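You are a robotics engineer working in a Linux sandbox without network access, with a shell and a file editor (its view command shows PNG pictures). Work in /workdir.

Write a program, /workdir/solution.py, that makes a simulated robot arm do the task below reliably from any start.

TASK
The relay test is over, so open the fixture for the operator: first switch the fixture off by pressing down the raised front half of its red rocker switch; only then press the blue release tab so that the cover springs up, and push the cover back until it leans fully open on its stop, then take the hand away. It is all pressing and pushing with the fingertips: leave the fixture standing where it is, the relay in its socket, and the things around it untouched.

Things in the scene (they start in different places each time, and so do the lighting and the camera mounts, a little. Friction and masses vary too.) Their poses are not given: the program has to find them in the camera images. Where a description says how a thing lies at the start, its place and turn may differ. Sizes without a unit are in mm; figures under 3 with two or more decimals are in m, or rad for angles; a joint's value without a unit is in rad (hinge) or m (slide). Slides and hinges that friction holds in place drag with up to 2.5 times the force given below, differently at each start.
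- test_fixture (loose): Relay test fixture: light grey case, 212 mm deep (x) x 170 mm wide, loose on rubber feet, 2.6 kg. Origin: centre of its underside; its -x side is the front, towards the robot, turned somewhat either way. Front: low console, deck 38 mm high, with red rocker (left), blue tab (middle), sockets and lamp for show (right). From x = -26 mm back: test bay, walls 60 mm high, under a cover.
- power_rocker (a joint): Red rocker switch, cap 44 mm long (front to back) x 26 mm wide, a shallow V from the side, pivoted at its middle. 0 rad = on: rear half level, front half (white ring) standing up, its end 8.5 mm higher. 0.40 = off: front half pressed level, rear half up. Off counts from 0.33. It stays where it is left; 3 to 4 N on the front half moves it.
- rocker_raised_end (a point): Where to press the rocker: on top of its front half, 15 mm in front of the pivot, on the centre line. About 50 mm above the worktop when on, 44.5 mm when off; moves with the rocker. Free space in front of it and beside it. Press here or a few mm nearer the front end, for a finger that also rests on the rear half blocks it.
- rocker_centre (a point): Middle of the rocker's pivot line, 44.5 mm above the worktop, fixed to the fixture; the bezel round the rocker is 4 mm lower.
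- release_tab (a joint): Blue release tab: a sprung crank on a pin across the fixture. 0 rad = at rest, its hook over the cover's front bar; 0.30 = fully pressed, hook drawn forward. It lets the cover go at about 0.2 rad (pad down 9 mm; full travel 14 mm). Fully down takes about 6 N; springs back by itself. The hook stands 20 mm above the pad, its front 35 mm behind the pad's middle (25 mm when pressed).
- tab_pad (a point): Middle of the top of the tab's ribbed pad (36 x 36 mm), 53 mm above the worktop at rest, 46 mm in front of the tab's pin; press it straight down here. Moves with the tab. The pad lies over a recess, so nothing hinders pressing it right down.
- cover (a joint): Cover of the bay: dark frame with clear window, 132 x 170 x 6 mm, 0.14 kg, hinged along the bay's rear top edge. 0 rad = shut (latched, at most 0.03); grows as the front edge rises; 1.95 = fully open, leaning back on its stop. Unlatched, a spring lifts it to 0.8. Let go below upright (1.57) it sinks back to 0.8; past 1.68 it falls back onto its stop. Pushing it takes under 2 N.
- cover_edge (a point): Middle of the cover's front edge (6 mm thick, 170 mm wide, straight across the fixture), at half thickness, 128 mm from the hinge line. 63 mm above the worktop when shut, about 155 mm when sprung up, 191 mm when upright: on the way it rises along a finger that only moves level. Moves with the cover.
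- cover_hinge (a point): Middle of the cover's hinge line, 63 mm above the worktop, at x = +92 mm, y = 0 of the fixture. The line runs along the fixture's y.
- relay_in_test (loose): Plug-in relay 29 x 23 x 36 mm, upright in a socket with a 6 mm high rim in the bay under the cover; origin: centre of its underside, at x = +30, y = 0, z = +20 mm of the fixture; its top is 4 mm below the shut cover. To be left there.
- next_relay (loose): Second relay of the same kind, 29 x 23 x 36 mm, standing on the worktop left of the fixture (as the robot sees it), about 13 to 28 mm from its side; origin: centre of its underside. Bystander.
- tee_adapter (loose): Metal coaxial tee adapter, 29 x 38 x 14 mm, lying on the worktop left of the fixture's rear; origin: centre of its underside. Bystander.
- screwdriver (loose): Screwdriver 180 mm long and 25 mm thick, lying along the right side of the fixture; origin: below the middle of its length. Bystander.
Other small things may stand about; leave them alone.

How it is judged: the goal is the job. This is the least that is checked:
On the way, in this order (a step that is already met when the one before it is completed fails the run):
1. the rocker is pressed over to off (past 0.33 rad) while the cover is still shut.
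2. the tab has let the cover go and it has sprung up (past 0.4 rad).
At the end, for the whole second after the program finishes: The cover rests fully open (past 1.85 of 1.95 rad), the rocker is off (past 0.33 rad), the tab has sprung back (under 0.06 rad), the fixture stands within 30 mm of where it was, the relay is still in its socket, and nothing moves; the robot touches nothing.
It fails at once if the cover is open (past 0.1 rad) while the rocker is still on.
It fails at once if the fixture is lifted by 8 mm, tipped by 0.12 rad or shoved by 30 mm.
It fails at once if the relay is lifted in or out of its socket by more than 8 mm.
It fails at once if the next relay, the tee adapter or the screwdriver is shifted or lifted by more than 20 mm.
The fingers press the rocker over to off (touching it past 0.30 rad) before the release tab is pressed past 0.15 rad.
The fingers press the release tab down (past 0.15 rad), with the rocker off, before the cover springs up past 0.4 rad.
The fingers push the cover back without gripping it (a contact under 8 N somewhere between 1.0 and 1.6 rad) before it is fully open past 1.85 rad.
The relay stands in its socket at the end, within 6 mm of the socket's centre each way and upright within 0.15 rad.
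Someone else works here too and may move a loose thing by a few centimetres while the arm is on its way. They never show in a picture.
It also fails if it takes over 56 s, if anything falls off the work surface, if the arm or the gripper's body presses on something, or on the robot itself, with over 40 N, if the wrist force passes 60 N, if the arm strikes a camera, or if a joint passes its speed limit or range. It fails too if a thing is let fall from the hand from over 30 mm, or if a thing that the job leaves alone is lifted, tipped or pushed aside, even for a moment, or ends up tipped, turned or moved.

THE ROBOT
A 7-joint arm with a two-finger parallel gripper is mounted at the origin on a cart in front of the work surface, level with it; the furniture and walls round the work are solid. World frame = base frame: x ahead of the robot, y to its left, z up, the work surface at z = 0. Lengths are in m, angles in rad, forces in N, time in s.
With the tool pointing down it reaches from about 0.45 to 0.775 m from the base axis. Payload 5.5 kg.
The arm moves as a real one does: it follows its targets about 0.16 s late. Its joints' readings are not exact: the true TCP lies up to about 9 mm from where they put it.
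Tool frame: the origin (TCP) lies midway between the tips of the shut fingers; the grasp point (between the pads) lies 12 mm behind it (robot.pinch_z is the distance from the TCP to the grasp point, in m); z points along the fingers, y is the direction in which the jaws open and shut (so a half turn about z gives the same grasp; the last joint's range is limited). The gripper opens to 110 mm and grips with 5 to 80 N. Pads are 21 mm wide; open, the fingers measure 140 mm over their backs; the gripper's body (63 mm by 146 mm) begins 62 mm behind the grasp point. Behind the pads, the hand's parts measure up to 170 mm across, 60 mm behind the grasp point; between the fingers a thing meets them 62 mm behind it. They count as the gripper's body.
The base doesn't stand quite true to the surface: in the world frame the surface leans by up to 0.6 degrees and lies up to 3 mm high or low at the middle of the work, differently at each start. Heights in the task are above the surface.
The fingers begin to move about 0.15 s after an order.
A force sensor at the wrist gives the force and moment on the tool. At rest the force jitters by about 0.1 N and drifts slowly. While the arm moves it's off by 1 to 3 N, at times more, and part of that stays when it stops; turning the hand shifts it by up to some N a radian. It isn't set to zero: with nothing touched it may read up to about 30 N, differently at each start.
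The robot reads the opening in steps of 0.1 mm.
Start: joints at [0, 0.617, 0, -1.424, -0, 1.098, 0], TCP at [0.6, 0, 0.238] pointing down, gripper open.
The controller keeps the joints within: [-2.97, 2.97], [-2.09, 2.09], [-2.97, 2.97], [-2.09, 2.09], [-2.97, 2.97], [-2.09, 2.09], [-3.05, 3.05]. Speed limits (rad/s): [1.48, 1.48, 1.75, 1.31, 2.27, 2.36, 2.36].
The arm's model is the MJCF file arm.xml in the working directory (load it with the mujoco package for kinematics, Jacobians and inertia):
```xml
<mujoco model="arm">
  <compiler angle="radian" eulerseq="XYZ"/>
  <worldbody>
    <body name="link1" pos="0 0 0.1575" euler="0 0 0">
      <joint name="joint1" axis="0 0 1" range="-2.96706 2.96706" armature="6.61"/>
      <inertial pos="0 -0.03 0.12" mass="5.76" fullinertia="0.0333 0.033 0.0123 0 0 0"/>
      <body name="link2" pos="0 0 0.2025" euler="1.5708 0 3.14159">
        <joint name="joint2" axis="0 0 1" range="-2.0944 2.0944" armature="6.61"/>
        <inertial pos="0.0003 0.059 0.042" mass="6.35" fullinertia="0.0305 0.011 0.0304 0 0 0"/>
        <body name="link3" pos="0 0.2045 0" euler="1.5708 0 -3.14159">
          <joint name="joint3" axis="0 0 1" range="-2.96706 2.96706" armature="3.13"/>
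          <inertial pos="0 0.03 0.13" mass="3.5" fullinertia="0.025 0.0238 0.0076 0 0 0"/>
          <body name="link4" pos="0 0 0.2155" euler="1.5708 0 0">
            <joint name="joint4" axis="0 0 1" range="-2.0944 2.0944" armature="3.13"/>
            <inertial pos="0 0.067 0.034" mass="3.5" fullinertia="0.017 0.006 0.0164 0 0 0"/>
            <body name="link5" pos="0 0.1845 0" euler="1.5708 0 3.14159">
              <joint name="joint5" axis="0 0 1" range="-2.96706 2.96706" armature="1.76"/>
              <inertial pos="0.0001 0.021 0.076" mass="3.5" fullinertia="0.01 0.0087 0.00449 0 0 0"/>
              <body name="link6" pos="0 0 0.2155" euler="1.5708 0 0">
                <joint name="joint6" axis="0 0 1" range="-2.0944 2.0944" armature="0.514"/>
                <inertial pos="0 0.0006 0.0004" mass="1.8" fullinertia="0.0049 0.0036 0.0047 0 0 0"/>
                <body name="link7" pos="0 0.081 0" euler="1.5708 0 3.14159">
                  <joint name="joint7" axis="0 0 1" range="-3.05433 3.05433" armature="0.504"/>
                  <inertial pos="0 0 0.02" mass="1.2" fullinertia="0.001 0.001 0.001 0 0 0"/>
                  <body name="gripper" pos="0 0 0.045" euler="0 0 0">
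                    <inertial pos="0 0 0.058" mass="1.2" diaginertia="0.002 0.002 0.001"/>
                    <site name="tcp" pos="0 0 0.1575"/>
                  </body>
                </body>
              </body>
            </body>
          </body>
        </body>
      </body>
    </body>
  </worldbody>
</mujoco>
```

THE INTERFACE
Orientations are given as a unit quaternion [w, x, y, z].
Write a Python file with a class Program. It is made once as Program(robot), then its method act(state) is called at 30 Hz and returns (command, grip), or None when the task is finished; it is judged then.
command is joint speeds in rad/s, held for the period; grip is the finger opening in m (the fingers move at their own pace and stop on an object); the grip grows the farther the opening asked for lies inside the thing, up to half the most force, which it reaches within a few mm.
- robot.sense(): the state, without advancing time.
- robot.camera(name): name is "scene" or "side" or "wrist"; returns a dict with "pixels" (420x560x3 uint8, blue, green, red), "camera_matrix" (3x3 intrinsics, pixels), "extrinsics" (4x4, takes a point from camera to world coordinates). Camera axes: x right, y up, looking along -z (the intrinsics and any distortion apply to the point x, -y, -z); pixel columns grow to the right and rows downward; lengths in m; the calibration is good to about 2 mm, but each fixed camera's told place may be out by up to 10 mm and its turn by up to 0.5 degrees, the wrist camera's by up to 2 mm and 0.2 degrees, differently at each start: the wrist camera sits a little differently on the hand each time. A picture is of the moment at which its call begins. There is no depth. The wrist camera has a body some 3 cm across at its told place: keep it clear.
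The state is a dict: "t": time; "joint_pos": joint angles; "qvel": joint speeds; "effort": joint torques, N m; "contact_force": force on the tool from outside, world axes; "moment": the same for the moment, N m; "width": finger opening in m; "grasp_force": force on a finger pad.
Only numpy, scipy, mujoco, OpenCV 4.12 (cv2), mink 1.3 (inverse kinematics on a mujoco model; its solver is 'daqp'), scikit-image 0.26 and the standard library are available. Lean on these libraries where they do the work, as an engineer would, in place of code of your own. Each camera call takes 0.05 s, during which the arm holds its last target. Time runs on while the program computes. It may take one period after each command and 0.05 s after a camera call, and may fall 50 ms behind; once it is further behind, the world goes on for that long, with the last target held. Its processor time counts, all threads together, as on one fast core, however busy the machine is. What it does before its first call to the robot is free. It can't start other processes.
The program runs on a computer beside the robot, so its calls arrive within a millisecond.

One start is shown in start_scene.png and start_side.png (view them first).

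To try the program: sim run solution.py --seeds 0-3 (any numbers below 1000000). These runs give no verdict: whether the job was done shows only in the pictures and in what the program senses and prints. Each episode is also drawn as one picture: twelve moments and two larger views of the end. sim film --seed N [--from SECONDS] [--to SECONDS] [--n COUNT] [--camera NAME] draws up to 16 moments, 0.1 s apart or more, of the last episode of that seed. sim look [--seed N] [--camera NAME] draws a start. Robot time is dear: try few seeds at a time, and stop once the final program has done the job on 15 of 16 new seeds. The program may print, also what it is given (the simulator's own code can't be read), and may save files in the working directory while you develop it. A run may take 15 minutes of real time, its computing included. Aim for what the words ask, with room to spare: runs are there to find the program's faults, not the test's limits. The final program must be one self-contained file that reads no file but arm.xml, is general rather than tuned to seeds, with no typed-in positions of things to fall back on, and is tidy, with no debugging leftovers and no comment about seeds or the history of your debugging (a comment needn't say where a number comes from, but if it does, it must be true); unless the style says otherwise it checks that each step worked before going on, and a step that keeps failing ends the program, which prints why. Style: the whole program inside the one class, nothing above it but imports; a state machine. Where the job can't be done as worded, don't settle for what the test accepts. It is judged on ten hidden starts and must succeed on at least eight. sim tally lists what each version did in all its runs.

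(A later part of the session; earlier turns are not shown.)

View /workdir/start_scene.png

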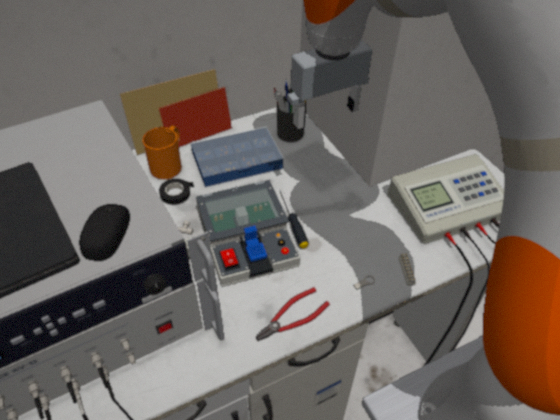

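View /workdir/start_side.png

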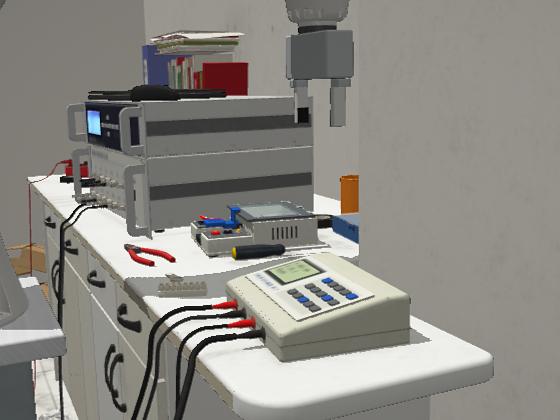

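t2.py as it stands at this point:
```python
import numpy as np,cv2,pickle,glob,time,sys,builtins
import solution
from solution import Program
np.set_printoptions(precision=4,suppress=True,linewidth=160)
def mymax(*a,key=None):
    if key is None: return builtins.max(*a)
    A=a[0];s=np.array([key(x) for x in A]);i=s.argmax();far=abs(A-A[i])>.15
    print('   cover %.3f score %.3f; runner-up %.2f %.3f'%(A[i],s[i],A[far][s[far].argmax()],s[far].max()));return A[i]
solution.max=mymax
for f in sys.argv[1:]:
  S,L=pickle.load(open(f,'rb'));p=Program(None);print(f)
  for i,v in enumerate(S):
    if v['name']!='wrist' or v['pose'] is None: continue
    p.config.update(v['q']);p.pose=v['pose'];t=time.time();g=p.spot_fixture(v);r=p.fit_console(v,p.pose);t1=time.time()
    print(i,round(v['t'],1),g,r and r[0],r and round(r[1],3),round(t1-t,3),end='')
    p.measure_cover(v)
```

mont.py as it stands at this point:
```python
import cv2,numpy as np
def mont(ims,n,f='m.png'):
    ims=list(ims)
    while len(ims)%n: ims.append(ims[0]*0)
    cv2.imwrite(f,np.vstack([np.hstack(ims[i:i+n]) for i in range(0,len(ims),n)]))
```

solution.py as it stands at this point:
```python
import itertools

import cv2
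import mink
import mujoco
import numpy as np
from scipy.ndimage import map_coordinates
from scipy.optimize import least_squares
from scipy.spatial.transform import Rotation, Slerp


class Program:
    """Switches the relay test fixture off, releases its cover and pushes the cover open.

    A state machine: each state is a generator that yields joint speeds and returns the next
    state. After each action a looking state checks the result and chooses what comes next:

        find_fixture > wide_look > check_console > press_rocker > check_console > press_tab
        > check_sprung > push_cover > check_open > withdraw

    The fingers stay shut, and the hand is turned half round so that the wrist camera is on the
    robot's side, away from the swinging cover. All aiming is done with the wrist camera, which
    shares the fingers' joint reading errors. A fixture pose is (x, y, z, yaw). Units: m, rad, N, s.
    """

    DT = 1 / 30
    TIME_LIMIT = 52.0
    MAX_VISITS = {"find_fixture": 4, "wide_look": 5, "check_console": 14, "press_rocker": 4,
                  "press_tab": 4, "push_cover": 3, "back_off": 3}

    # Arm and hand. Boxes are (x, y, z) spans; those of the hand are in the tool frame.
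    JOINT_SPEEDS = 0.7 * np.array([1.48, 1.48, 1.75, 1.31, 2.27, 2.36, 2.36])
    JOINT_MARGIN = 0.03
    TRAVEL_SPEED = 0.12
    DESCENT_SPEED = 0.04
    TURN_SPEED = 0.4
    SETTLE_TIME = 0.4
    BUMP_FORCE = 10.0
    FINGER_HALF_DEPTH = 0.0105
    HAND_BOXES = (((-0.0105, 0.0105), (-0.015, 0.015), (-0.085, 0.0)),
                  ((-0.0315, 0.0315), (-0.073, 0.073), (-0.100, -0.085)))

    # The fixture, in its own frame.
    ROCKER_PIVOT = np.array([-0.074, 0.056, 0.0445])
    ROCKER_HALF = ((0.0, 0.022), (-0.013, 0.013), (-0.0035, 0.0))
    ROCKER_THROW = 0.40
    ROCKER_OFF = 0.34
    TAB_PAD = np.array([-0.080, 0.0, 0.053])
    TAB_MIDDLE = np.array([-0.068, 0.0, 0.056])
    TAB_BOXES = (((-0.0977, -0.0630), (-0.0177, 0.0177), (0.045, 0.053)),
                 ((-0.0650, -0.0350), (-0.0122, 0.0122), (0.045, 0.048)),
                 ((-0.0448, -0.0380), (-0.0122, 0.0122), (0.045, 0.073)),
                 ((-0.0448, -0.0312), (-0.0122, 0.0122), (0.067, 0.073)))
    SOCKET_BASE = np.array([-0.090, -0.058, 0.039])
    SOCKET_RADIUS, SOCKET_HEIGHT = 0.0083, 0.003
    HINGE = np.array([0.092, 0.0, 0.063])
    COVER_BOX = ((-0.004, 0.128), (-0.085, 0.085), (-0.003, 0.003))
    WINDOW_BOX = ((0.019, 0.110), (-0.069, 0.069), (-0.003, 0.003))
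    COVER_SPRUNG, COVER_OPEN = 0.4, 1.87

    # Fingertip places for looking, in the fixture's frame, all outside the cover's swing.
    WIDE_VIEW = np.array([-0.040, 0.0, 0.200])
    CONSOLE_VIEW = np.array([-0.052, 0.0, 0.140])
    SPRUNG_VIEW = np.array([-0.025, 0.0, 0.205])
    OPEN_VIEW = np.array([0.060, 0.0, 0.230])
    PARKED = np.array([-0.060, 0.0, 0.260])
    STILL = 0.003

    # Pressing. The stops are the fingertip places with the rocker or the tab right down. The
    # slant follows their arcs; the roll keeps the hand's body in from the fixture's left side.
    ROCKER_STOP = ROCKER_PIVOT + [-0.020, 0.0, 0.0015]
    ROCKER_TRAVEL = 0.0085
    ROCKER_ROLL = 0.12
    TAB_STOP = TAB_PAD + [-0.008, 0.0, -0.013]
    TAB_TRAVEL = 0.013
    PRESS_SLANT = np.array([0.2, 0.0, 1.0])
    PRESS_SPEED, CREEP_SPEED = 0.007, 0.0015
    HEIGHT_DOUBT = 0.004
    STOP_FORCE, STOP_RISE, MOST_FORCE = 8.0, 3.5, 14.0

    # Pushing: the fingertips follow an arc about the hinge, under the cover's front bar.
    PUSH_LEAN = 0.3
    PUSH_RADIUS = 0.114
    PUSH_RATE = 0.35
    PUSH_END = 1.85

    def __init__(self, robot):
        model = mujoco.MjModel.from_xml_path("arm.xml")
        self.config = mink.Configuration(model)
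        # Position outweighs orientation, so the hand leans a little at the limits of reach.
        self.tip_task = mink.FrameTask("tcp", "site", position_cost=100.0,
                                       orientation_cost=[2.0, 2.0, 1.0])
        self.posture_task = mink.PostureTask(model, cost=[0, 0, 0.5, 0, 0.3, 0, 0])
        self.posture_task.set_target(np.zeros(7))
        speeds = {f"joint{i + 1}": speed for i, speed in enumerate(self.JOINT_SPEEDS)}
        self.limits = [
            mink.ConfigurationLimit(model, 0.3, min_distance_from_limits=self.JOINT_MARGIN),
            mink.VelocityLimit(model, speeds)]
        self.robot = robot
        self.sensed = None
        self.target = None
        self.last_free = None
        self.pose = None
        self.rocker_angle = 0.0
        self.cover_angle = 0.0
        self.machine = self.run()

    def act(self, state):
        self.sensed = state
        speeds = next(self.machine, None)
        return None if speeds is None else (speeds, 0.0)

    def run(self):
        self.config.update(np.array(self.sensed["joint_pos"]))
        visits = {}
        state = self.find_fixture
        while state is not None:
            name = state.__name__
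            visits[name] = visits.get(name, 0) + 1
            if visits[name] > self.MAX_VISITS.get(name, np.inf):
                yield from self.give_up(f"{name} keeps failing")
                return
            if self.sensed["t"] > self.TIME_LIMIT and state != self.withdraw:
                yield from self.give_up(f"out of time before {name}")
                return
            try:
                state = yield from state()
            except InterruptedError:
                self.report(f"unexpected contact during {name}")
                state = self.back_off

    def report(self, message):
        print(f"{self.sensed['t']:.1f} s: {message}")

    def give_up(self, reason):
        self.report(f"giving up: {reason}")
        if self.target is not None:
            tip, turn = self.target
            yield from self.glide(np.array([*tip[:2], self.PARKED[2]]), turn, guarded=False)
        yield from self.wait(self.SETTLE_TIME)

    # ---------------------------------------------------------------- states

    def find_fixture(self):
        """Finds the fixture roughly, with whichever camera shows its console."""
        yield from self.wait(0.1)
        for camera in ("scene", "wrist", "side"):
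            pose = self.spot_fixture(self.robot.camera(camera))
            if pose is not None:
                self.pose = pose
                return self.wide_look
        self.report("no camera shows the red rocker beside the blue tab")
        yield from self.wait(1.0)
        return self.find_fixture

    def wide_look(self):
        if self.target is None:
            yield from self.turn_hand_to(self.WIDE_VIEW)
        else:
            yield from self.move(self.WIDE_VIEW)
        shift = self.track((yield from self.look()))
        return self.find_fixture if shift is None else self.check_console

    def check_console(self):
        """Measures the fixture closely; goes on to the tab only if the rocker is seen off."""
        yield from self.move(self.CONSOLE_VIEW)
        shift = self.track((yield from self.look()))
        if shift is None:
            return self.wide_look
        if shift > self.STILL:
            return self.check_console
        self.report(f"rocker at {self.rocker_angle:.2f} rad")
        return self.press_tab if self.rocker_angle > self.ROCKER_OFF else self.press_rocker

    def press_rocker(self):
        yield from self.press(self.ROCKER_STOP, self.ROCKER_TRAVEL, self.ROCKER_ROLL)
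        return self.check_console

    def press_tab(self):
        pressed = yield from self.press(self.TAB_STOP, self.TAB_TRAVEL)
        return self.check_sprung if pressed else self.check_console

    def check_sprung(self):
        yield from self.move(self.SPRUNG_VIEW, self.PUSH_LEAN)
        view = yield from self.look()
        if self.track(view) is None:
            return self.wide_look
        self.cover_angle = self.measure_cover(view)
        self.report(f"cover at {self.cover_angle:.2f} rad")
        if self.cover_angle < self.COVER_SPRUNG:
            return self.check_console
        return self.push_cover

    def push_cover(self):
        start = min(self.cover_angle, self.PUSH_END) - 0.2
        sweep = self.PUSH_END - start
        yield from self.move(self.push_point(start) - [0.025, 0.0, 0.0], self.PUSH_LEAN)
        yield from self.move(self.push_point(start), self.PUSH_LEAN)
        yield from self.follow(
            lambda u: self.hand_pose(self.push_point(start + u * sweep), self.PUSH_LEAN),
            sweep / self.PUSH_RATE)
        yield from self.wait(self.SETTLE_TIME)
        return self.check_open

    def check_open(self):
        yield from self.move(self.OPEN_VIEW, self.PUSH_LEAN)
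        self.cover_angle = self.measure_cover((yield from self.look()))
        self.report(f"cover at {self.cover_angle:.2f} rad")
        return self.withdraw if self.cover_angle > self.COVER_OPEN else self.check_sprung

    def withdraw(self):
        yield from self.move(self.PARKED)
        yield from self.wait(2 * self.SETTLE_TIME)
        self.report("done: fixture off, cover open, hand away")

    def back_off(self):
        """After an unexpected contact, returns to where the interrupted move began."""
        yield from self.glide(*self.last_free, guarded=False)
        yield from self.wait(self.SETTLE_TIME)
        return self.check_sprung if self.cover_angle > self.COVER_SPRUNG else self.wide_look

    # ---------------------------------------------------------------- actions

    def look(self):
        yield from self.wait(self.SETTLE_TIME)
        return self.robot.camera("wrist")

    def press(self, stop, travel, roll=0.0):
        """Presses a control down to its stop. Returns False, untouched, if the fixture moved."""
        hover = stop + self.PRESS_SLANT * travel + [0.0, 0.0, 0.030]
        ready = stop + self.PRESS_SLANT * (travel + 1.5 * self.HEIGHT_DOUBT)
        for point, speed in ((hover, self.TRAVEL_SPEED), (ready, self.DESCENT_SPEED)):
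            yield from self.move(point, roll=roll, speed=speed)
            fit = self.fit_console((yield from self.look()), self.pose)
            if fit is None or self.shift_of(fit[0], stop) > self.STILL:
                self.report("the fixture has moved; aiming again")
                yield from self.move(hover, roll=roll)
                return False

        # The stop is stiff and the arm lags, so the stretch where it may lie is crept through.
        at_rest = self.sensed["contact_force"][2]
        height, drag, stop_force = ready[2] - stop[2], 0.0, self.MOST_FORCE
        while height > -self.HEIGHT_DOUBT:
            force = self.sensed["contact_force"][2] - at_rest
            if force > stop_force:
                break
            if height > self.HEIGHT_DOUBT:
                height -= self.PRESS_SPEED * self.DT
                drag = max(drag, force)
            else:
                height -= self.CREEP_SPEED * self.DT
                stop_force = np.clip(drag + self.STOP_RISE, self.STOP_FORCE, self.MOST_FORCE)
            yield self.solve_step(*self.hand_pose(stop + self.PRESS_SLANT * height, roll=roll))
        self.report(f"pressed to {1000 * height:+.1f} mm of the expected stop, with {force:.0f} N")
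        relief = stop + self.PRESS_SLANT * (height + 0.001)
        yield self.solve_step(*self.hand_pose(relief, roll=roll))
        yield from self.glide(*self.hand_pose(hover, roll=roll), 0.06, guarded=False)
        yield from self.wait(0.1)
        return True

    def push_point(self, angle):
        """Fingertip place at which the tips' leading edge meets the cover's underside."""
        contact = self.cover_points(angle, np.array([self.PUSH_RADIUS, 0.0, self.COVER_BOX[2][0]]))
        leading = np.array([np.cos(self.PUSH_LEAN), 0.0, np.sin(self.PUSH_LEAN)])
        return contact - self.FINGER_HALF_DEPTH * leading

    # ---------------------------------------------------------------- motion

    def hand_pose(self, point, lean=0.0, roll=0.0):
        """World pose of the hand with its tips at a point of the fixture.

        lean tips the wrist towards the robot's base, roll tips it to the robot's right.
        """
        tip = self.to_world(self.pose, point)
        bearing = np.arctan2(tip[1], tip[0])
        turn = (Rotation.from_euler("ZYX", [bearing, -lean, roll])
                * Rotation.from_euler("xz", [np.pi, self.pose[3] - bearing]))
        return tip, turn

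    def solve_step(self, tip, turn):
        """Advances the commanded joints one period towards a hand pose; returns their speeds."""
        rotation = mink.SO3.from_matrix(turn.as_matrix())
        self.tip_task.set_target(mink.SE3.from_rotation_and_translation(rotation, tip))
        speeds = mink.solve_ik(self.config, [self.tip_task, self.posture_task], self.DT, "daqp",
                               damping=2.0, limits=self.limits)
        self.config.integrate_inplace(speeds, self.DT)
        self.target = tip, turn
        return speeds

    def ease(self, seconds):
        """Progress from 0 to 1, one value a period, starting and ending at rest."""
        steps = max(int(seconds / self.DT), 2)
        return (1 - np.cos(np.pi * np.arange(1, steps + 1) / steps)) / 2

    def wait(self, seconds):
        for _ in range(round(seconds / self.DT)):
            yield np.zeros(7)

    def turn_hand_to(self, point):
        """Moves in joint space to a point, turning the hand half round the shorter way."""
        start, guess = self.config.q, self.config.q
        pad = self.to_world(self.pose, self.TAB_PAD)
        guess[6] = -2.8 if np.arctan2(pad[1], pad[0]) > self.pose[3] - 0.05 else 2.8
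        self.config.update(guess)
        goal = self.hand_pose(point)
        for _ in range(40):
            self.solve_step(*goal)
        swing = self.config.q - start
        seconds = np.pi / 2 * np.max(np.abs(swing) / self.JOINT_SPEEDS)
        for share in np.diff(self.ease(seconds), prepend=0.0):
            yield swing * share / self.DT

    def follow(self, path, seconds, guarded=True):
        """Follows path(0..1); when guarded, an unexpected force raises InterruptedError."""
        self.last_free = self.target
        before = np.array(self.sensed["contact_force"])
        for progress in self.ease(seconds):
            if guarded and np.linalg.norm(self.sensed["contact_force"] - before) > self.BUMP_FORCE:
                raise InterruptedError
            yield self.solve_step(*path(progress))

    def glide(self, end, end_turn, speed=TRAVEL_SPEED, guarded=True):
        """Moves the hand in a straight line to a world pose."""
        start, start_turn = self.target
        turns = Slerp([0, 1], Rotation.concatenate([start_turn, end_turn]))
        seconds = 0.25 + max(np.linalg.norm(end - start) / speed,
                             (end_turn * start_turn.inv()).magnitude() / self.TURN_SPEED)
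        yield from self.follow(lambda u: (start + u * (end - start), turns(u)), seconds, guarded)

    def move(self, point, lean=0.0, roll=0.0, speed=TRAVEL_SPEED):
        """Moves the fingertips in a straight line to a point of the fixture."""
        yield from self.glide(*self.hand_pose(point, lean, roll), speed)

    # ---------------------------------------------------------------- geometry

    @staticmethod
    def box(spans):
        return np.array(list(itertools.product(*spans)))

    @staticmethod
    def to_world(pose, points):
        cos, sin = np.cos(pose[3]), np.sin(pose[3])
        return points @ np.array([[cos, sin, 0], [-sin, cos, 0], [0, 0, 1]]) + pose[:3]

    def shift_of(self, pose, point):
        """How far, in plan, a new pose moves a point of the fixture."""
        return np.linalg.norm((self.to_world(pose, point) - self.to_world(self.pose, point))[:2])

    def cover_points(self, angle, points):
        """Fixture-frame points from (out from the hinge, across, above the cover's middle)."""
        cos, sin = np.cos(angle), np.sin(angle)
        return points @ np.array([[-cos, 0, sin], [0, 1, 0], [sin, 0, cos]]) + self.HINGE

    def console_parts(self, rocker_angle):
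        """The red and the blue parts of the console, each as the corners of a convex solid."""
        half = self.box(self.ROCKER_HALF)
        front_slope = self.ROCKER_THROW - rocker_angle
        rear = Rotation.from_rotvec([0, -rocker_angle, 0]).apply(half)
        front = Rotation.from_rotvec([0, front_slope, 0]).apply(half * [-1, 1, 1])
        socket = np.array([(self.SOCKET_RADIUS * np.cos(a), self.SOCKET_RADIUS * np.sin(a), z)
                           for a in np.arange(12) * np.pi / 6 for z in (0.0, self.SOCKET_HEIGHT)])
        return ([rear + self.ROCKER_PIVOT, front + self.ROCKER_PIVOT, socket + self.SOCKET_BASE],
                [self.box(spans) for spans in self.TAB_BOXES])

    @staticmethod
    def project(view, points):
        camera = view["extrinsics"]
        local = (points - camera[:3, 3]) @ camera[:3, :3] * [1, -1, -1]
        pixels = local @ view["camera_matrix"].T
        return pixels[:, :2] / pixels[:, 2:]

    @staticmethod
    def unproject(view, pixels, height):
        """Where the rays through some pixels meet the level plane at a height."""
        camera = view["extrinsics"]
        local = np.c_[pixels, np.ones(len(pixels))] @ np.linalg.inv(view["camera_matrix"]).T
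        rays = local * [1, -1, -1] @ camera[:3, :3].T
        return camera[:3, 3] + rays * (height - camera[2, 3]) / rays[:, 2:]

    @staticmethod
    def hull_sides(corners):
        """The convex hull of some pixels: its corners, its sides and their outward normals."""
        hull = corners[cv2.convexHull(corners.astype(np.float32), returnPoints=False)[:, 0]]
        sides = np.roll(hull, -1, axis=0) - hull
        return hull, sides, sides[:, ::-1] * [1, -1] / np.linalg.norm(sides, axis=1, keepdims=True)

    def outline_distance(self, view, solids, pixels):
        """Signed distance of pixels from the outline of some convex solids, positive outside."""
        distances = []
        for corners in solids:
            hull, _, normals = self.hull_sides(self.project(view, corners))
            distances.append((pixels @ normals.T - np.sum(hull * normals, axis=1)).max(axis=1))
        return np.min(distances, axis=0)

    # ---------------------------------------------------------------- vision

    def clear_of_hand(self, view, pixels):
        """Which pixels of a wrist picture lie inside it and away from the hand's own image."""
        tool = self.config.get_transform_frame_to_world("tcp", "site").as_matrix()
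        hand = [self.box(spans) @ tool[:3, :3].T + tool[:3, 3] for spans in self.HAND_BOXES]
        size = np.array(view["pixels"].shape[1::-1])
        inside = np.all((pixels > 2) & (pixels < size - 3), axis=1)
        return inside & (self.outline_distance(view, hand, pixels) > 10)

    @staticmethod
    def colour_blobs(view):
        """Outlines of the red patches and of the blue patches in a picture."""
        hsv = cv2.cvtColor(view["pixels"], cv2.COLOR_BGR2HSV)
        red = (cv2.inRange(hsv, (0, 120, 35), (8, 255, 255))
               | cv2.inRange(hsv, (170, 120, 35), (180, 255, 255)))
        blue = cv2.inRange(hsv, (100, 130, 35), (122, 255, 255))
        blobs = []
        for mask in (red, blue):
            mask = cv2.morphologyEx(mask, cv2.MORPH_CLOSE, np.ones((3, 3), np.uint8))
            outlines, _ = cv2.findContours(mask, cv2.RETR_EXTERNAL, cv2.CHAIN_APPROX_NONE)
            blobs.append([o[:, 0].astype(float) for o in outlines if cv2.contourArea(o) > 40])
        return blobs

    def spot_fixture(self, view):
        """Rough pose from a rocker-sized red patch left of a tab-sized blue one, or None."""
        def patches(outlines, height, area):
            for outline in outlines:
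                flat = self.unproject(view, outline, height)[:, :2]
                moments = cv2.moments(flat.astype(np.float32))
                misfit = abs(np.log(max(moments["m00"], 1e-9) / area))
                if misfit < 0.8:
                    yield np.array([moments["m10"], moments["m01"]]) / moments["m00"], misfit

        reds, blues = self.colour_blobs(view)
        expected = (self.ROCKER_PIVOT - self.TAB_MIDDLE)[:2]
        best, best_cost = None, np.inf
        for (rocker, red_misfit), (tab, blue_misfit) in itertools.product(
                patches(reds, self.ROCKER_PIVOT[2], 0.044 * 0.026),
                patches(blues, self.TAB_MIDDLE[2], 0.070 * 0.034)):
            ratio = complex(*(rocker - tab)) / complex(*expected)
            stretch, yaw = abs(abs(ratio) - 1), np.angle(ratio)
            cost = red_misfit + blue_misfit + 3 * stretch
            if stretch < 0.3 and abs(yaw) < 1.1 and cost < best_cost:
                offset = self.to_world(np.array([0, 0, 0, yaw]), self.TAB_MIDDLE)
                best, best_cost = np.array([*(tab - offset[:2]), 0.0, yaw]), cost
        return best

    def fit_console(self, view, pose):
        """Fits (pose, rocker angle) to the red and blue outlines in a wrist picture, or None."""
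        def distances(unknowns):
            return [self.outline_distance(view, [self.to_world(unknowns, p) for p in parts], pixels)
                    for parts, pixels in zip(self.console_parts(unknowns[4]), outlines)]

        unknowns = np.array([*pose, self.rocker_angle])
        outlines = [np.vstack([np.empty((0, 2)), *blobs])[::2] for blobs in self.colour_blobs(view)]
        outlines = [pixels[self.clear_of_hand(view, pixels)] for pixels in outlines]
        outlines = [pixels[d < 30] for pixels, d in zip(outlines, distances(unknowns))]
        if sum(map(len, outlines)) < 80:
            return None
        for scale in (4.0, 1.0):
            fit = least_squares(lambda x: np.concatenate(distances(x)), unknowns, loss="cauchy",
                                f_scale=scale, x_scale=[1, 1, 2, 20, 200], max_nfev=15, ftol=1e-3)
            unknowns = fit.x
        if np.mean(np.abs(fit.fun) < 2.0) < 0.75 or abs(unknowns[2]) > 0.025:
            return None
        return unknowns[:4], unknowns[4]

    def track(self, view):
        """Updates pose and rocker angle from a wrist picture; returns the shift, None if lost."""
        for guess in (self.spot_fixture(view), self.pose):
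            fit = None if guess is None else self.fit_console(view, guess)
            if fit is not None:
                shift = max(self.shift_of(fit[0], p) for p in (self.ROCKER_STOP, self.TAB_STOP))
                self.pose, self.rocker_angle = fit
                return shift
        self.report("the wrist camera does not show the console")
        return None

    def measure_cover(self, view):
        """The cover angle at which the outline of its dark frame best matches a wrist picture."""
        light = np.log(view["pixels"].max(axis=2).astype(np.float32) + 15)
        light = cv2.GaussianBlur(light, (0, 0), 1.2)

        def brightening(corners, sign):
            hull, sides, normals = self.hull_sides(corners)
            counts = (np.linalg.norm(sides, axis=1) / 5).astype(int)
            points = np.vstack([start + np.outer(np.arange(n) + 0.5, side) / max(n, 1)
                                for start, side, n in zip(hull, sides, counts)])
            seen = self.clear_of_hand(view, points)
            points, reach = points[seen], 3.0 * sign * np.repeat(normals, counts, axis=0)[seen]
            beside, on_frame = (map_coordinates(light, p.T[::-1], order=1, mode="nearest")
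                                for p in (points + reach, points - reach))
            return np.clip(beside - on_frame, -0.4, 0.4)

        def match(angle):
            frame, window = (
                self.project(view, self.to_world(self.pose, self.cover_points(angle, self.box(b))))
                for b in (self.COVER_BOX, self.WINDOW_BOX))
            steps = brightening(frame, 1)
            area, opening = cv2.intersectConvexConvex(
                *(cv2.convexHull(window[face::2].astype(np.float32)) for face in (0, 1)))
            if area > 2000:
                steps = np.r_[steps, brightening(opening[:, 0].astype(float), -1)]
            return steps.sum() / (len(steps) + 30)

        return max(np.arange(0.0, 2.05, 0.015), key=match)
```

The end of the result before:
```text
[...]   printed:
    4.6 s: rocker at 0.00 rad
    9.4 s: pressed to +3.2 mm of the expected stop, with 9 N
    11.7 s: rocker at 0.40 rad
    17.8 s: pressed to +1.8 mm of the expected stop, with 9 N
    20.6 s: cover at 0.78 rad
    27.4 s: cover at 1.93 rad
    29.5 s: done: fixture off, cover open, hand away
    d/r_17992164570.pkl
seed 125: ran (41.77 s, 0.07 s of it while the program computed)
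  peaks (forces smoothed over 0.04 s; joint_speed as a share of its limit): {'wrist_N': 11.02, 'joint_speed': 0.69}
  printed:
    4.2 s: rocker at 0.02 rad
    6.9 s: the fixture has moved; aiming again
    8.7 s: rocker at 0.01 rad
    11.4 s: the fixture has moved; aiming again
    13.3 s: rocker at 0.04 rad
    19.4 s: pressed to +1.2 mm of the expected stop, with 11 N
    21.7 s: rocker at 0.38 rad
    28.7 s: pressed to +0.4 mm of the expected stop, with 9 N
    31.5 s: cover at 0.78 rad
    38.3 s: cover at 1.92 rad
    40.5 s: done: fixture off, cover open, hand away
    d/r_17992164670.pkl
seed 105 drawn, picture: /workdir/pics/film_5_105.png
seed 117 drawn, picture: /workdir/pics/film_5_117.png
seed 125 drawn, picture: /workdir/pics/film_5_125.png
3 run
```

```bash
cd /workdir; python3 t2.py d/r_17992164606.pkl d/r_17992164570.pkl d/r_17992164670.pkl; python3 - <<'E'
import pickle,cv2
from mont import *
A=pickle.load(open('d/r_17992164606.pkl','rb'))[0];B=pickle.load(open('d/r_17992164670.pkl','rb'))[0];C=pickle.load(open('d/r_17992164570.pkl','rb'))[0]
mont([s['pixels'] for s in [A[-2],A[-1],C[-2],B[2],B[3],B[4],B[6],B[7],B[-1]]],3)
E
```

View /workdir/m.png

View /workdir/pics/film_5_105.png

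```text
d/r_17992164606.pkl
1 3.1 [ 0.5856  0.203   0.     -0.0351] [ 0.5823  0.1994  0.0015 -0.0924] 3.21 0.091   cover 1.635 score 0.147; runner-up 1.48 0.141
2 4.4 [ 0.5855  0.202   0.     -0.0434] [ 0.5822  0.1992  0.0007 -0.0877] 0.02 0.048   cover 0.015 score 0.221; runner-up 0.65 0.186
3 5.8 None [ 0.5824  0.199   0.0004 -0.0887] 0.048 0.051   cover 0.000 score 0.000; runner-up 0.16 0.000
4 7.1 None [ 0.5833  0.1983 -0.0016 -0.0906] 0.0 0.065   cover 0.000 score 0.000; runner-up 0.16 0.000
5 13.1 [ 0.5857  0.2017  0.     -0.0468] [ 0.5823  0.1991  0.0005 -0.0899] 0.399 0.052   cover 0.015 score 0.219; runner-up 0.65 0.212
6 14.4 None [ 0.5827  0.1987  0.     -0.0878] 0.356 0.071   cover 0.015 score 0.209; runner-up 0.18 0.000
7 15.7 None [ 0.5826  0.1984  0.0004 -0.0893] 0.388 0.08   cover 0.000 score 0.000; runner-up 0.16 0.000
8 23.3 [ 0.586   0.2024  0.     -0.0409] [ 0.5824  0.1995 -0.     -0.0894] 0.382 0.038   cover 0.780 score 0.107; runner-up 0.21 0.052
9 29.6 None None None 0.004   cover 1.920 score 0.273; runner-up 1.12 0.139
d/r_17992164570.pkl
1 3.4 [0.5125 0.02   0.     0.0327] [ 0.5103  0.0171 -0.0037 -0.0139] 0.009 0.048   cover 0.165 score 0.119; runner-up 0.32 0.086
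2 4.6 [0.5113 0.0184 0.     0.0143] [ 0.5104  0.0167 -0.0038 -0.0137] 0.004 0.037   cover 0.015 score 0.200; runner-up 0.18 0.054
3 6.0 None [ 0.5103  0.0162 -0.005  -0.015 ] 0.011 0.048   cover 0.000 score 0.000; runner-up 0.16 0.000
4 7.3 None [ 0.5111  0.0156 -0.0061 -0.0175] 0.0 0.064   cover 0.000 score 0.000; runner-up 0.16 0.000
5 11.7 [0.5115 0.0179 0.     0.0079] [ 0.5103  0.0165 -0.0034 -0.0168] 0.397 0.04   cover 0.015 score 0.194; runner-up 0.18 0.051
6 12.9 None [ 0.5106  0.016  -0.004  -0.0154] 0.39 0.042   cover 0.000 score 0.164; runner-up 0.16 0.000
7 14.2 None [ 0.5107  0.0157 -0.0039 -0.0189] 0.402 0.05   cover 0.000 score 0.000; runner-up 0.16 0.000
8 20.6 [0.5131 0.0199 0.     0.0298] [ 0.5113  0.0172 -0.0046 -0.0143] 0.4 0.064   cover 0.780 score 0.248; runner-up 0.21 0.152
9 27.4 None None None 0.006   cover 1.935 score 0.281; runner-up 1.77 0.152
d/r_17992164670.pkl
1 2.9 [ 0.5488  0.0566  0.     -0.5079] [ 0.5451  0.0551 -0.0027 -0.5614] 3.216 0.128   cover 1.050 score 0.066; runner-up 0.20 0.036
2 4.2 [ 0.5483  0.0563  0.     -0.5097] [ 0.5448  0.0548 -0.0034 -0.5579] 0.022 0.062   cover 0.015 score 0.226; runner-up 0.65 0.184
3 5.6 None [ 0.5448  0.0539 -0.0052 -0.557 ] 0.043 0.063   cover 0.000 score 0.000; runner-up 0.16 0.000
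4 6.9 None None None 0.061   cover 0.000 score 0.000; runner-up 0.16 0.000
5 8.7 [ 0.5483  0.0562  0.     -0.5091] [ 0.5449  0.0547 -0.0037 -0.5584] 0.014 0.035   cover 0.015 score 0.224; runner-up 0.65 0.210
6 10.1 None [ 0.5449  0.0539 -0.0052 -0.5567] 0.041 0.039   cover 0.000 score 0.000; runner-up 0.16 0.000
7 11.4 None None None 0.055   cover 0.000 score 0.000; runner-up 0.16 0.000
8 13.3 [ 0.5485  0.0565  0.     -0.5057] [ 0.5448  0.0548 -0.0037 -0.5574] 0.036 0.034   cover 0.030 score 0.222; runner-up 0.65 0.209
9 14.7 None [ 0.5449  0.0539 -0.0054 -0.5555] 0.035 0.038   cover 0.000 score 0.000; runner-up 0.16 0.000
10 16.0 None [ 0.5457  0.0523 -0.0083 -0.5568] 0.0 0.059   cover 0.000 score 0.000; runner-up 0.16 0.000
11 21.7 [ 0.548   0.0558  0.     -0.5181] [ 0.5448  0.0545 -0.0036 -0.5606] 0.383 0.063   cover 0.030 score 0.223; runner-up 0.65 0.209
12 22.9 None [ 0.5447  0.0539 -0.0035 -0.5603] 0.378 0.069   cover 0.015 score 0.225; runner-up 0.18 0.000
13 24.2 None [ 0.5447  0.0537 -0.0036 -0.5617] 0.369 0.111   cover 0.000 score 0.000; runner-up 0.16 0.000
14 31.5 [ 0.5483  0.056   0.     -0.5137] [ 0.5452  0.0552 -0.0039 -0.5602] 0.389 0.045   cover 0.780 score 0.207; runner-up 0.57 0.088
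15 38.3 None None None 0.005   cover 1.920 score 0.242; runner-up 1.14 0.164
```

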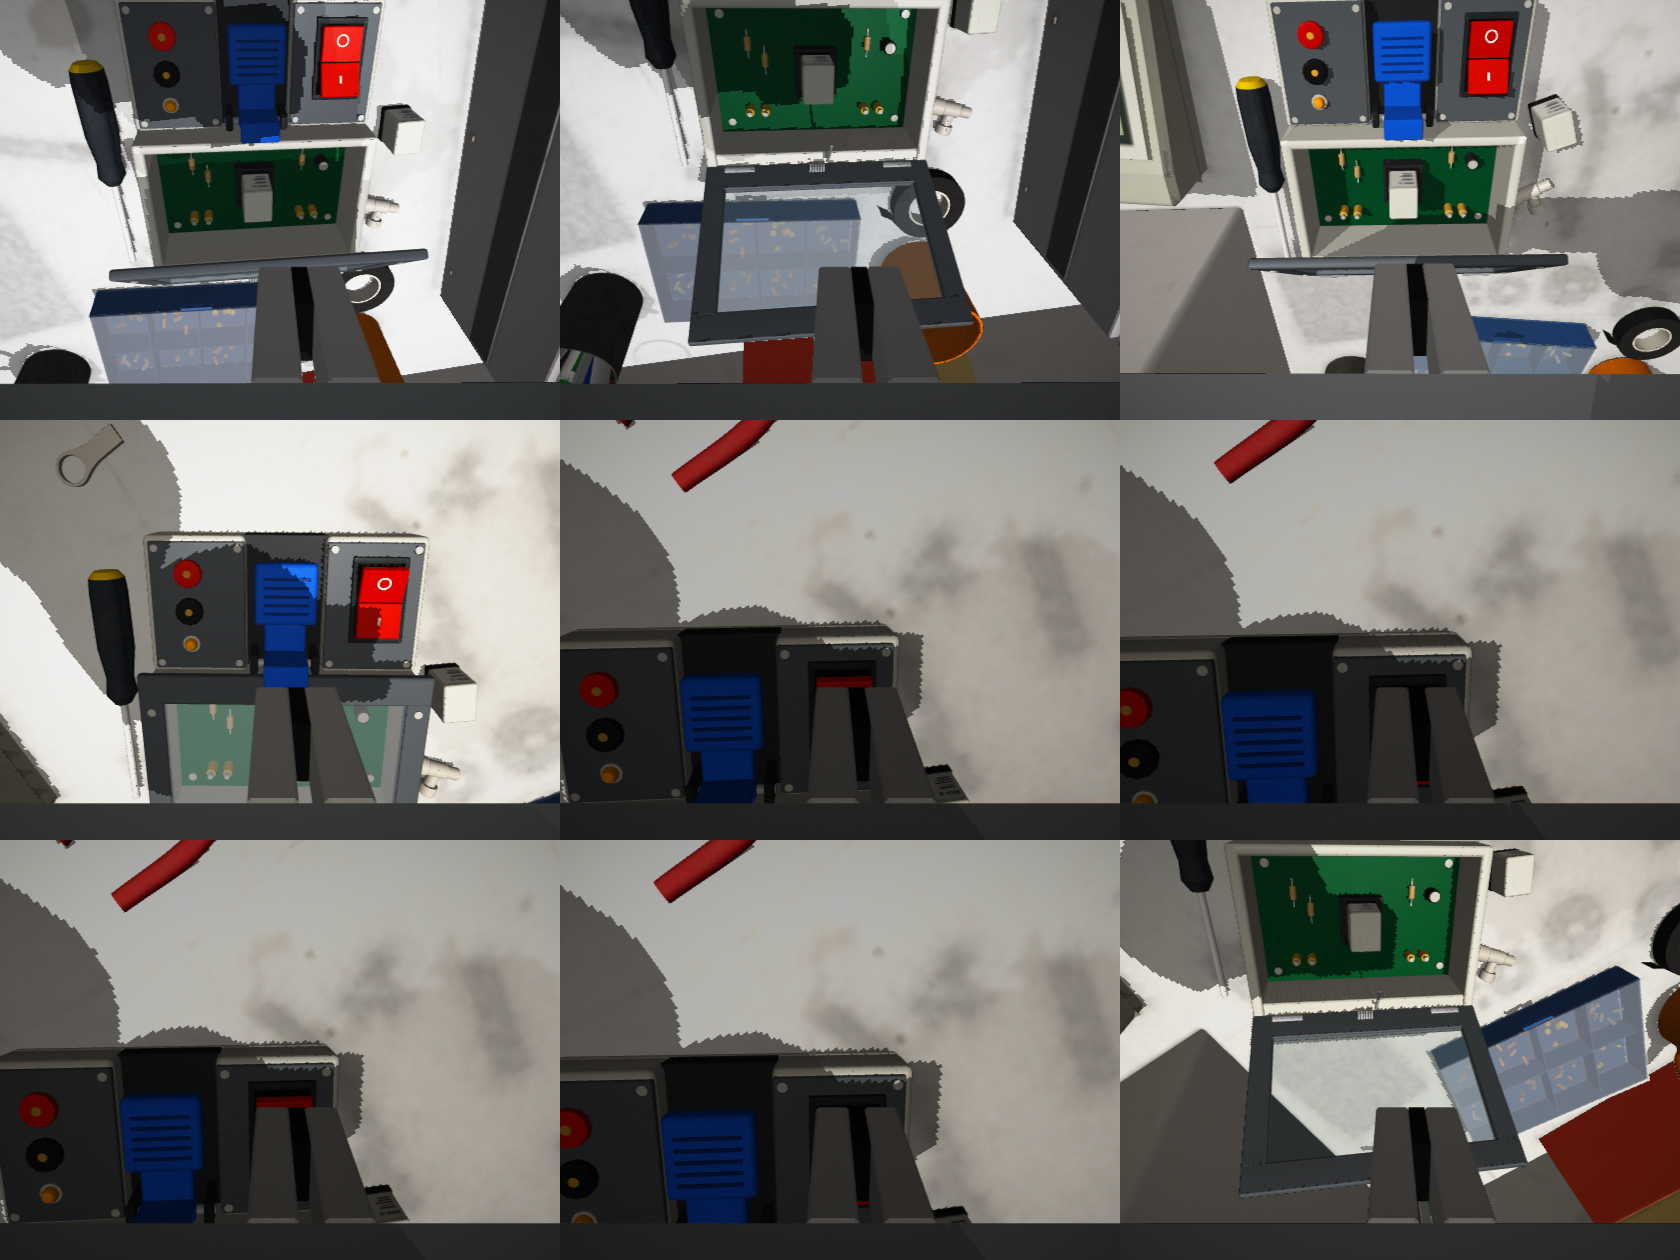

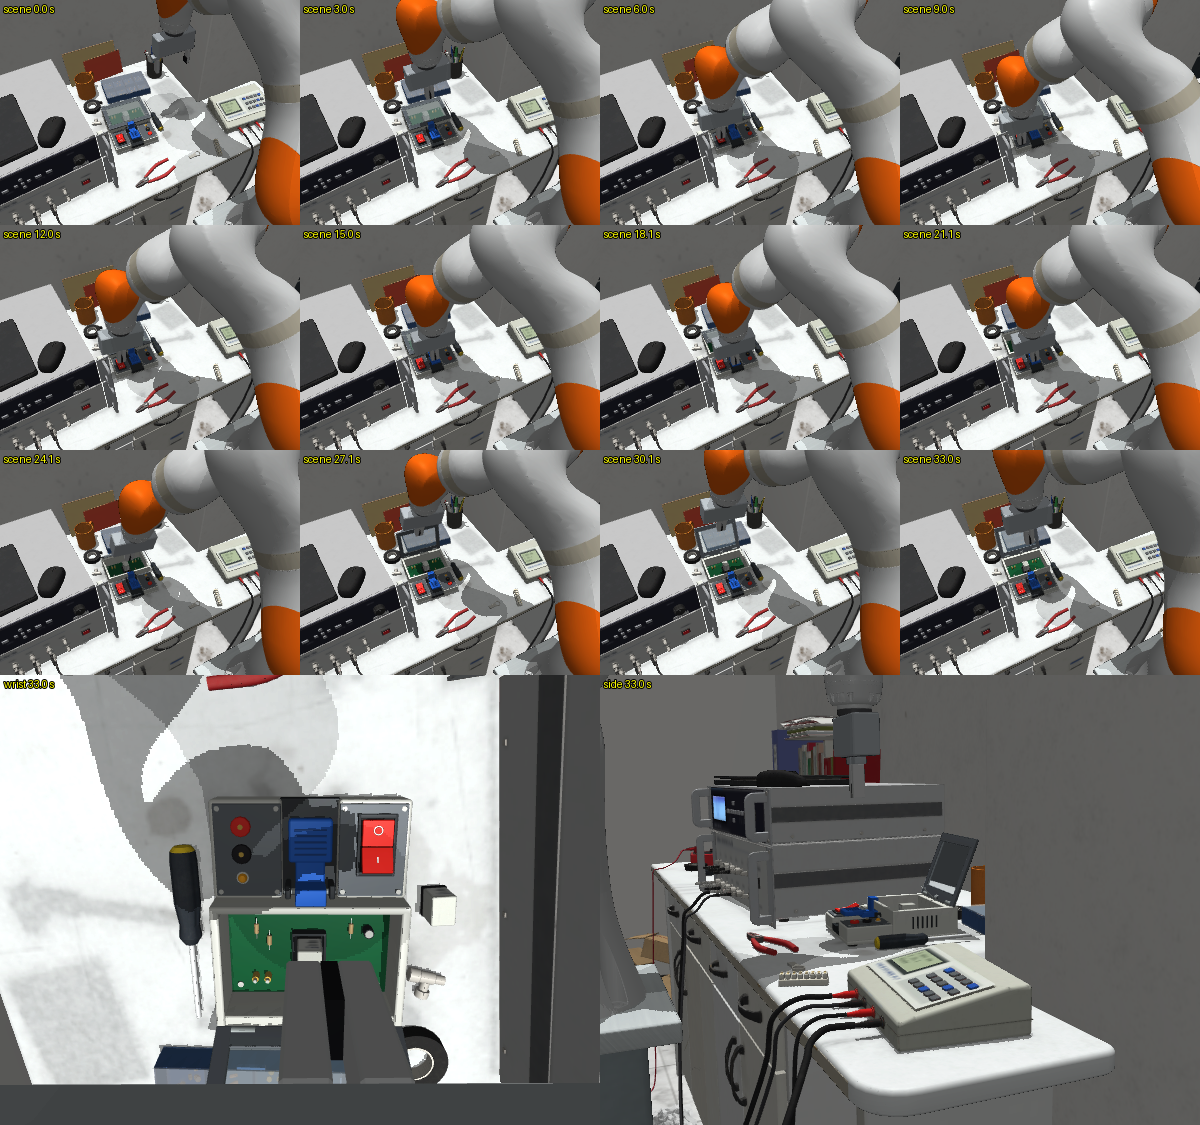

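```bash
cd /workdir; python3 - <<'E'
s=open('solution.py').read()
def rep(a,b):
    global s
    assert s.count(a)==1,a
    s=s.replace(a,b)
rep("0.4, 1.87","0.4, 1.85")
rep("[-0.025, 0.0, 0.205]","[0.010, 0.0, 0.250]")
rep("[-0.020, 0.0, 0.0015]","[-0.020, 0.0, 0.003]")
rep("[-0.008, 0.0, -0.013]","[-0.008, 0.0, -0.012]")
rep("STILL = 0.003","STILL = 0.0035")
rep("self.move(self.SPRUNG_VIEW, self.PUSH_LEAN)","self.move(self.SPRUNG_VIEW)")
rep('''        yield from self.move(self.push_point(start) - [0.025, 0.0, 0.0], self.PUSH_LEAN)
''','''        yield from self.move(self.CONSOLE_VIEW, self.PUSH_LEAN)
        yield from self.move(self.push_point(start) - [0.020, 0.0, 0.0], self.PUSH_LEAN)
''')
rep('''        self.rocker_angle = 0.0
''','''        self.rocker_angle = 0.0
        self.rocker_pressed = False
''')
rep('''        return self.press_tab if self.rocker_angle > self.ROCKER_OFF else self.press_rocker
''','''        if self.rocker_pressed and self.rocker_angle > self.ROCKER_OFF:
            return self.press_tab
        return self.press_rocker
''')
rep('''        yield from self.press(self.ROCKER_STOP, self.ROCKER_TRAVEL, self.ROCKER_ROLL)
''','''        if (yield from self.press(self.ROCKER_STOP, self.ROCKER_TRAVEL, self.ROCKER_ROLL)):
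            self.rocker_pressed = True
''')
rep('''            fit = self.fit_console((yield from self.look()), self.pose)
            if fit is None or self.shift_of(fit[0], stop) > self.STILL:
''','''            if self.has_moved((yield from self.look())):
''')
rep("(0, 120, 35)","(0, 120, 22)");rep("(170, 120, 35)","(170, 120, 22)");rep("(100, 130, 35)","(100, 140, 22)")
a=s.index("    def fit_console");b=s.index("    def measure_cover")
s=s[:a]+'''    def fit_console(self, view, pose, free):
        """Fits the console to the red and blue outlines in a wrist picture.

        Of (x, y, z, yaw, rocker angle) the first `free` are varied. Returns all five, and the
        outlines' misfits in pixels.
        """
        def distances(varied):
            values = np.r_[varied, start[free:]]
            return [self.outline_distance(view, [self.to_world(values, p) for p in parts], pixels)
                    for parts, pixels in zip(self.console_parts(values[4]), outlines)]

        start = np.array([*pose, self.rocker_angle])
        varied = start[:free]
        outlines = [np.vstack([np.empty((0, 2)), *blobs])[::2] for blobs in self.colour_blobs(view)]
        outlines = [pixels[self.clear_of_hand(view, pixels)] for pixels in outlines]
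        outlines = [pixels[d < 30] for pixels, d in zip(outlines, distances(varied))]
        if sum(map(len, outlines)) < 80:
            return start, np.array([np.inf])
        lower = np.array([-np.inf, -np.inf, -0.03, -np.inf, -0.15])[:free]
        upper = np.array([np.inf, np.inf, 0.03, np.inf, self.ROCKER_THROW + 0.15])[:free]
        for scale in (4.0, 1.0):
            fit = least_squares(lambda x: np.concatenate(distances(x)), varied, method="dogbox",
                                bounds=(lower, upper), x_scale=[1, 1, 2, 20, 40][:free],
                                loss="cauchy", f_scale=scale, max_nfev=20, ftol=1e-3)
            varied = fit.x
        return np.r_[varied, start[free:]], np.abs(fit.fun)

    def track(self, view):
        """Updates pose and rocker angle from a wrist picture; returns the shift, None if lost."""
        for guess in (self.spot_fixture(view), self.pose):
            if guess is None:
                continue
            values, misfits = self.fit_console(view, guess, free=5)
            if np.mean(misfits < 2.0) > 0.75:
                shift = max(self.shift_of(values, p) for p in (self.ROCKER_STOP, self.TAB_STOP))
                self.pose, self.rocker_angle = values[:4], values[4]
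                return shift
        self.report("the wrist camera does not show the console")
        return None

    def has_moved(self, view):
        """Whether a close wrist picture, half hidden by the fingers, contradicts the pose."""
        values, misfits = self.fit_console(view, self.pose, free=2)
        return np.mean(misfits < 4.0) < 0.55 or self.shift_of(values, self.TAB_PAD) > self.STILL

'''+s[b:]
open('solution.py','w').write(s)
E
cat > t3.py <<'E'
import numpy as np,cv2,pickle,glob,time,sys
from solution import Program
np.set_printoptions(precision=3,suppress=True,linewidth=170)
rng=np.random.default_rng(0)
for f in sys.argv[1:]:
  S,L=pickle.load(open(f,'rb'));print(f)
  for i,v in enumerate(S):
    if v['name']!='wrist' or v['pose'] is None: continue
    p=Program(None);p.config.update(v['q']);p.pose=v['pose'];z=p.config.get_transform_frame_to_world('tcp','site').translation()[2]
    out=[]
    for gain in (1,.55):
      w=dict(v,pixels=np.clip(v['pixels']*gain+rng.normal(0,2*(gain<1),v['pixels'].shape),0,255).astype(np.uint8))
      if z<.11:
        p.rocker_angle=0 if p.to_world(p.pose,p.ROCKER_STOP)[1]-p.config.get_transform_frame_to_world('tcp','site').translation()[1]<.02 else .4
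        r,m=p.fit_console(w,p.pose,2);miss=0
        for d in (.007,.015,.03,.05):
            for a in range(8):
                p.pose=v['pose']+[d*np.cos(a*np.pi/4),d*np.sin(a*np.pi/4),0,0];miss+=not p.has_moved(w)
        p.pose=v['pose']
        out.append('low shift %.1f share %.2f n %d missed %d'%(p.shift_of(r,p.TAB_PAD)*1e3,np.mean(m<4),len(m),miss))
      else:
        g=p.spot_fixture(w)
        if g is None: out.append('none');continue
        A=[]
        for a in (0,.4):
            p.rocker_angle=a;r,m=p.fit_console(w,g,5);A.append(r[4])
        out.append('%s %s share %.2f n %d'%((r[:4]-v['pose'])*1e3//.1/10,np.array(A),np.mean(m<2),len(m)))
    print(' ',i,'%.2f'%z,' | '.join(out))
E
python3 t3.py d/r_*.pkl
```

```text
d/r_17992161080.pkl
  1 0.17 [-1.6 10.   0.7 -2.1] [-0.003 -0.003] share 1.00 n 310 | [-1.6 10.   0.8 -2.9] [-0.023 -0.023] share 1.00 n 309
  2 0.14 [-0.8  0.6  0.  10.3] [0.017 0.017] share 1.00 n 317 | [-0.8  0.7  0.1 10.2] [0.012 0.012] share 1.00 n 317
  3 0.07 low shift 0.9 share 1.00 n 207 missed 1 | low shift 0.8 share 1.00 n 206 missed 0
  4 0.14 [-0.5  0.2 -0.4  3.7] [0.397 0.397] share 1.00 n 324 | [-0.6  0.2 -0.2  3. ] [0.393 0.393] share 1.00 n 325
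  5 0.08 low shift 1.0 share 1.00 n 262 missed 0 | low shift 0.7 share 1.00 n 260 missed 0
  6 0.14 [-0.5  0.4 -0.5  5.5] [0.396 0.396] share 1.00 n 324 | [-0.6  0.4 -0.3  4.9] [0.39 0.39] share 1.00 n 325
  7 0.20 [-0.4  0.8 -1.   4.4] [0.403 0.403] share 1.00 n 330 | [-0.4  0.8 -0.8  4.2] [0.393 0.393] share 1.00 n 333
  10 0.17 none | none
  11 0.23 none | none
  12 0.26 [-0.9  0.9 -0.1  7.3] [0.5 0.5] share 1.00 n 225 | [-0.6  0.9 -0.8  5.3] [0.406 0.406] share 1.00 n 228
d/r_17992164570.pkl
  1 0.20 [  8.4   4.6  -3.9 -25.4] [0.01 0.01] share 1.00 n 269 | [  8.4   4.6  -3.8 -25.8] [0.003 0.003] share 1.00 n 270
  2 0.14 [ 0.  -0.4 -0.2  0.1] [0.005 0.005] share 1.00 n 309 | [ 0.  -0.4 -0.1  0.2] [ 0. -0.] share 1.00 n 310
  3 0.08 low shift 0.7 share 0.92 n 283 missed 0 | low shift 0.6 share 0.92 n 283 missed 0
  4 0.06 low shift 0.5 share 0.85 n 225 missed 0 | low shift 0.5 share 0.85 n 226 missed 0
  5 0.14 [-0.1 -0.3  0.3 -2.3] [0.395 0.395] share 1.00 n 316 | [-0.1 -0.3  0.2 -3. ] [0.406 0.406] share 1.00 n 317
  6 0.08 low shift 0.7 share 1.00 n 260 missed 0 | low shift 0.6 share 1.00 n 259 missed 0
  7 0.06 low shift 0.8 share 1.00 n 277 missed 1 | low shift 0.7 share 1.00 n 278 missed 1
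  8 0.20 [ 0.9  0.7 -1.2  2.7] [0.41  0.411] share 1.00 n 323 | [ 0.9  0.6 -1.3  1.9] [0.409 0.409] share 1.00 n 322
  9 0.23 none | none
d/r_17992164606.pkl
  1 0.20 [-16.3   8.7   0.7 -45.1] [0.02 0.02] share 1.00 n 281 | [-16.3   8.7   0.9 -45. ] [0.009 0.009] share 1.00 n 282
  2 0.14 [ 0.  -0.6 -0.8 -1.6] [0.026 0.026] share 1.00 n 309 | [-0.1 -0.6 -0.6 -1. ] [0.021 0.02 ] share 1.00 n 309
  3 0.09 low shift 0.2 share 0.95 n 276 missed 0 | low shift 0.1 share 0.95 n 279 missed 0
  4 0.06 low shift 0.1 share 0.91 n 217 missed 1 | low shift 0.3 share 0.91 n 218 missed 1
  5 0.14 [ 0.1 -0.3 -0.4 -2.3] [0.402 0.402] share 1.00 n 315 | [ 0.1 -0.2 -0.2 -2.3] [0.4 0.4] share 1.00 n 315
  6 0.08 low shift 0.6 share 1.00 n 261 missed 0 | low shift 0.6 share 1.00 n 260 missed 0
  7 0.06 low shift 0.8 share 1.00 n 273 missed 0 | low shift 0.8 share 1.00 n 273 missed 0
  8 0.21 [ 0.1  0.5 -0.7  0.7] [0.391 0.391] share 1.00 n 317 | [ 0.2  0.5 -0.8  0.6] [0.379 0.379] share 1.00 n 316
  9 0.23 none | none
d/r_17992164670.pkl
  1 0.20 [ -9.3  14.9  -3.4 -20.8] [0.021 0.021] share 1.00 n 278 | [ -9.3  14.9  -3.  -21.2] [0.003 0.003] share 1.00 n 276
  2 0.14 [-0.4 -0.7 -0.6 -1.8] [0.025 0.025] share 1.00 n 309 | [-0.4 -0.7 -0.4 -1.6] [0.022 0.022] share 1.00 n 307
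  3 0.08 low shift 0.5 share 0.91 n 286 missed 0 | low shift 0.5 share 0.85 n 315 missed 0
  4 0.06 low shift 0.2 share 0.84 n 244 missed 0 | low shift 1.1 share 0.85 n 237 missed 0
  5 0.14 [ 0.  -0.2 -0.5 -0.6] [0.029 0.029] share 1.00 n 310 | [ 0.  -0.1 -0.2 -0.5] [0.009 0.009] share 1.00 n 310
  6 0.08 low shift 0.5 share 0.91 n 288 missed 0 | low shift 0.6 share 0.83 n 307 missed 0
  7 0.06 low shift 0.3 share 0.85 n 242 missed 0 | low shift 1.2 share 0.83 n 234 missed 0
  8 0.14 [-0.1  0.  -0.2  0.8] [0.041 0.041] share 1.00 n 309 | [-0.1  0.   0.2  0.7] [0.031 0.031] share 1.00 n 311
  9 0.08 low shift 0.5 share 0.91 n 287 missed 0 | low shift 0.6 share 0.85 n 314 missed 0
  10 0.06 low shift 0.2 share 0.85 n 243 missed 0 | low shift 1.2 share 0.86 n 235 missed 0
  11 0.14 [-0.1 -0.2  0.  -2.4] [0.393 0.393] share 1.00 n 315 | [-0.1 -0.3  0.  -3.2] [0.382 0.386] share 1.00 n 315
  12 0.08 low shift 0.7 share 1.00 n 261 missed 0 | low shift 0.6 share 1.00 n 260 missed 0
  13 0.06 low shift 0.8 share 1.00 n 273 missed 0 | low shift 0.7 share 1.00 n 274 missed 0
  14 0.20 [ 0.4  0.7 -0.5  0.8] [0.396 0.396] share 1.00 n 311 | [ 0.3  0.6 -0.3  0. ] [0.385 0.385] share 1.00 n 311
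  15 0.23 none | none
```

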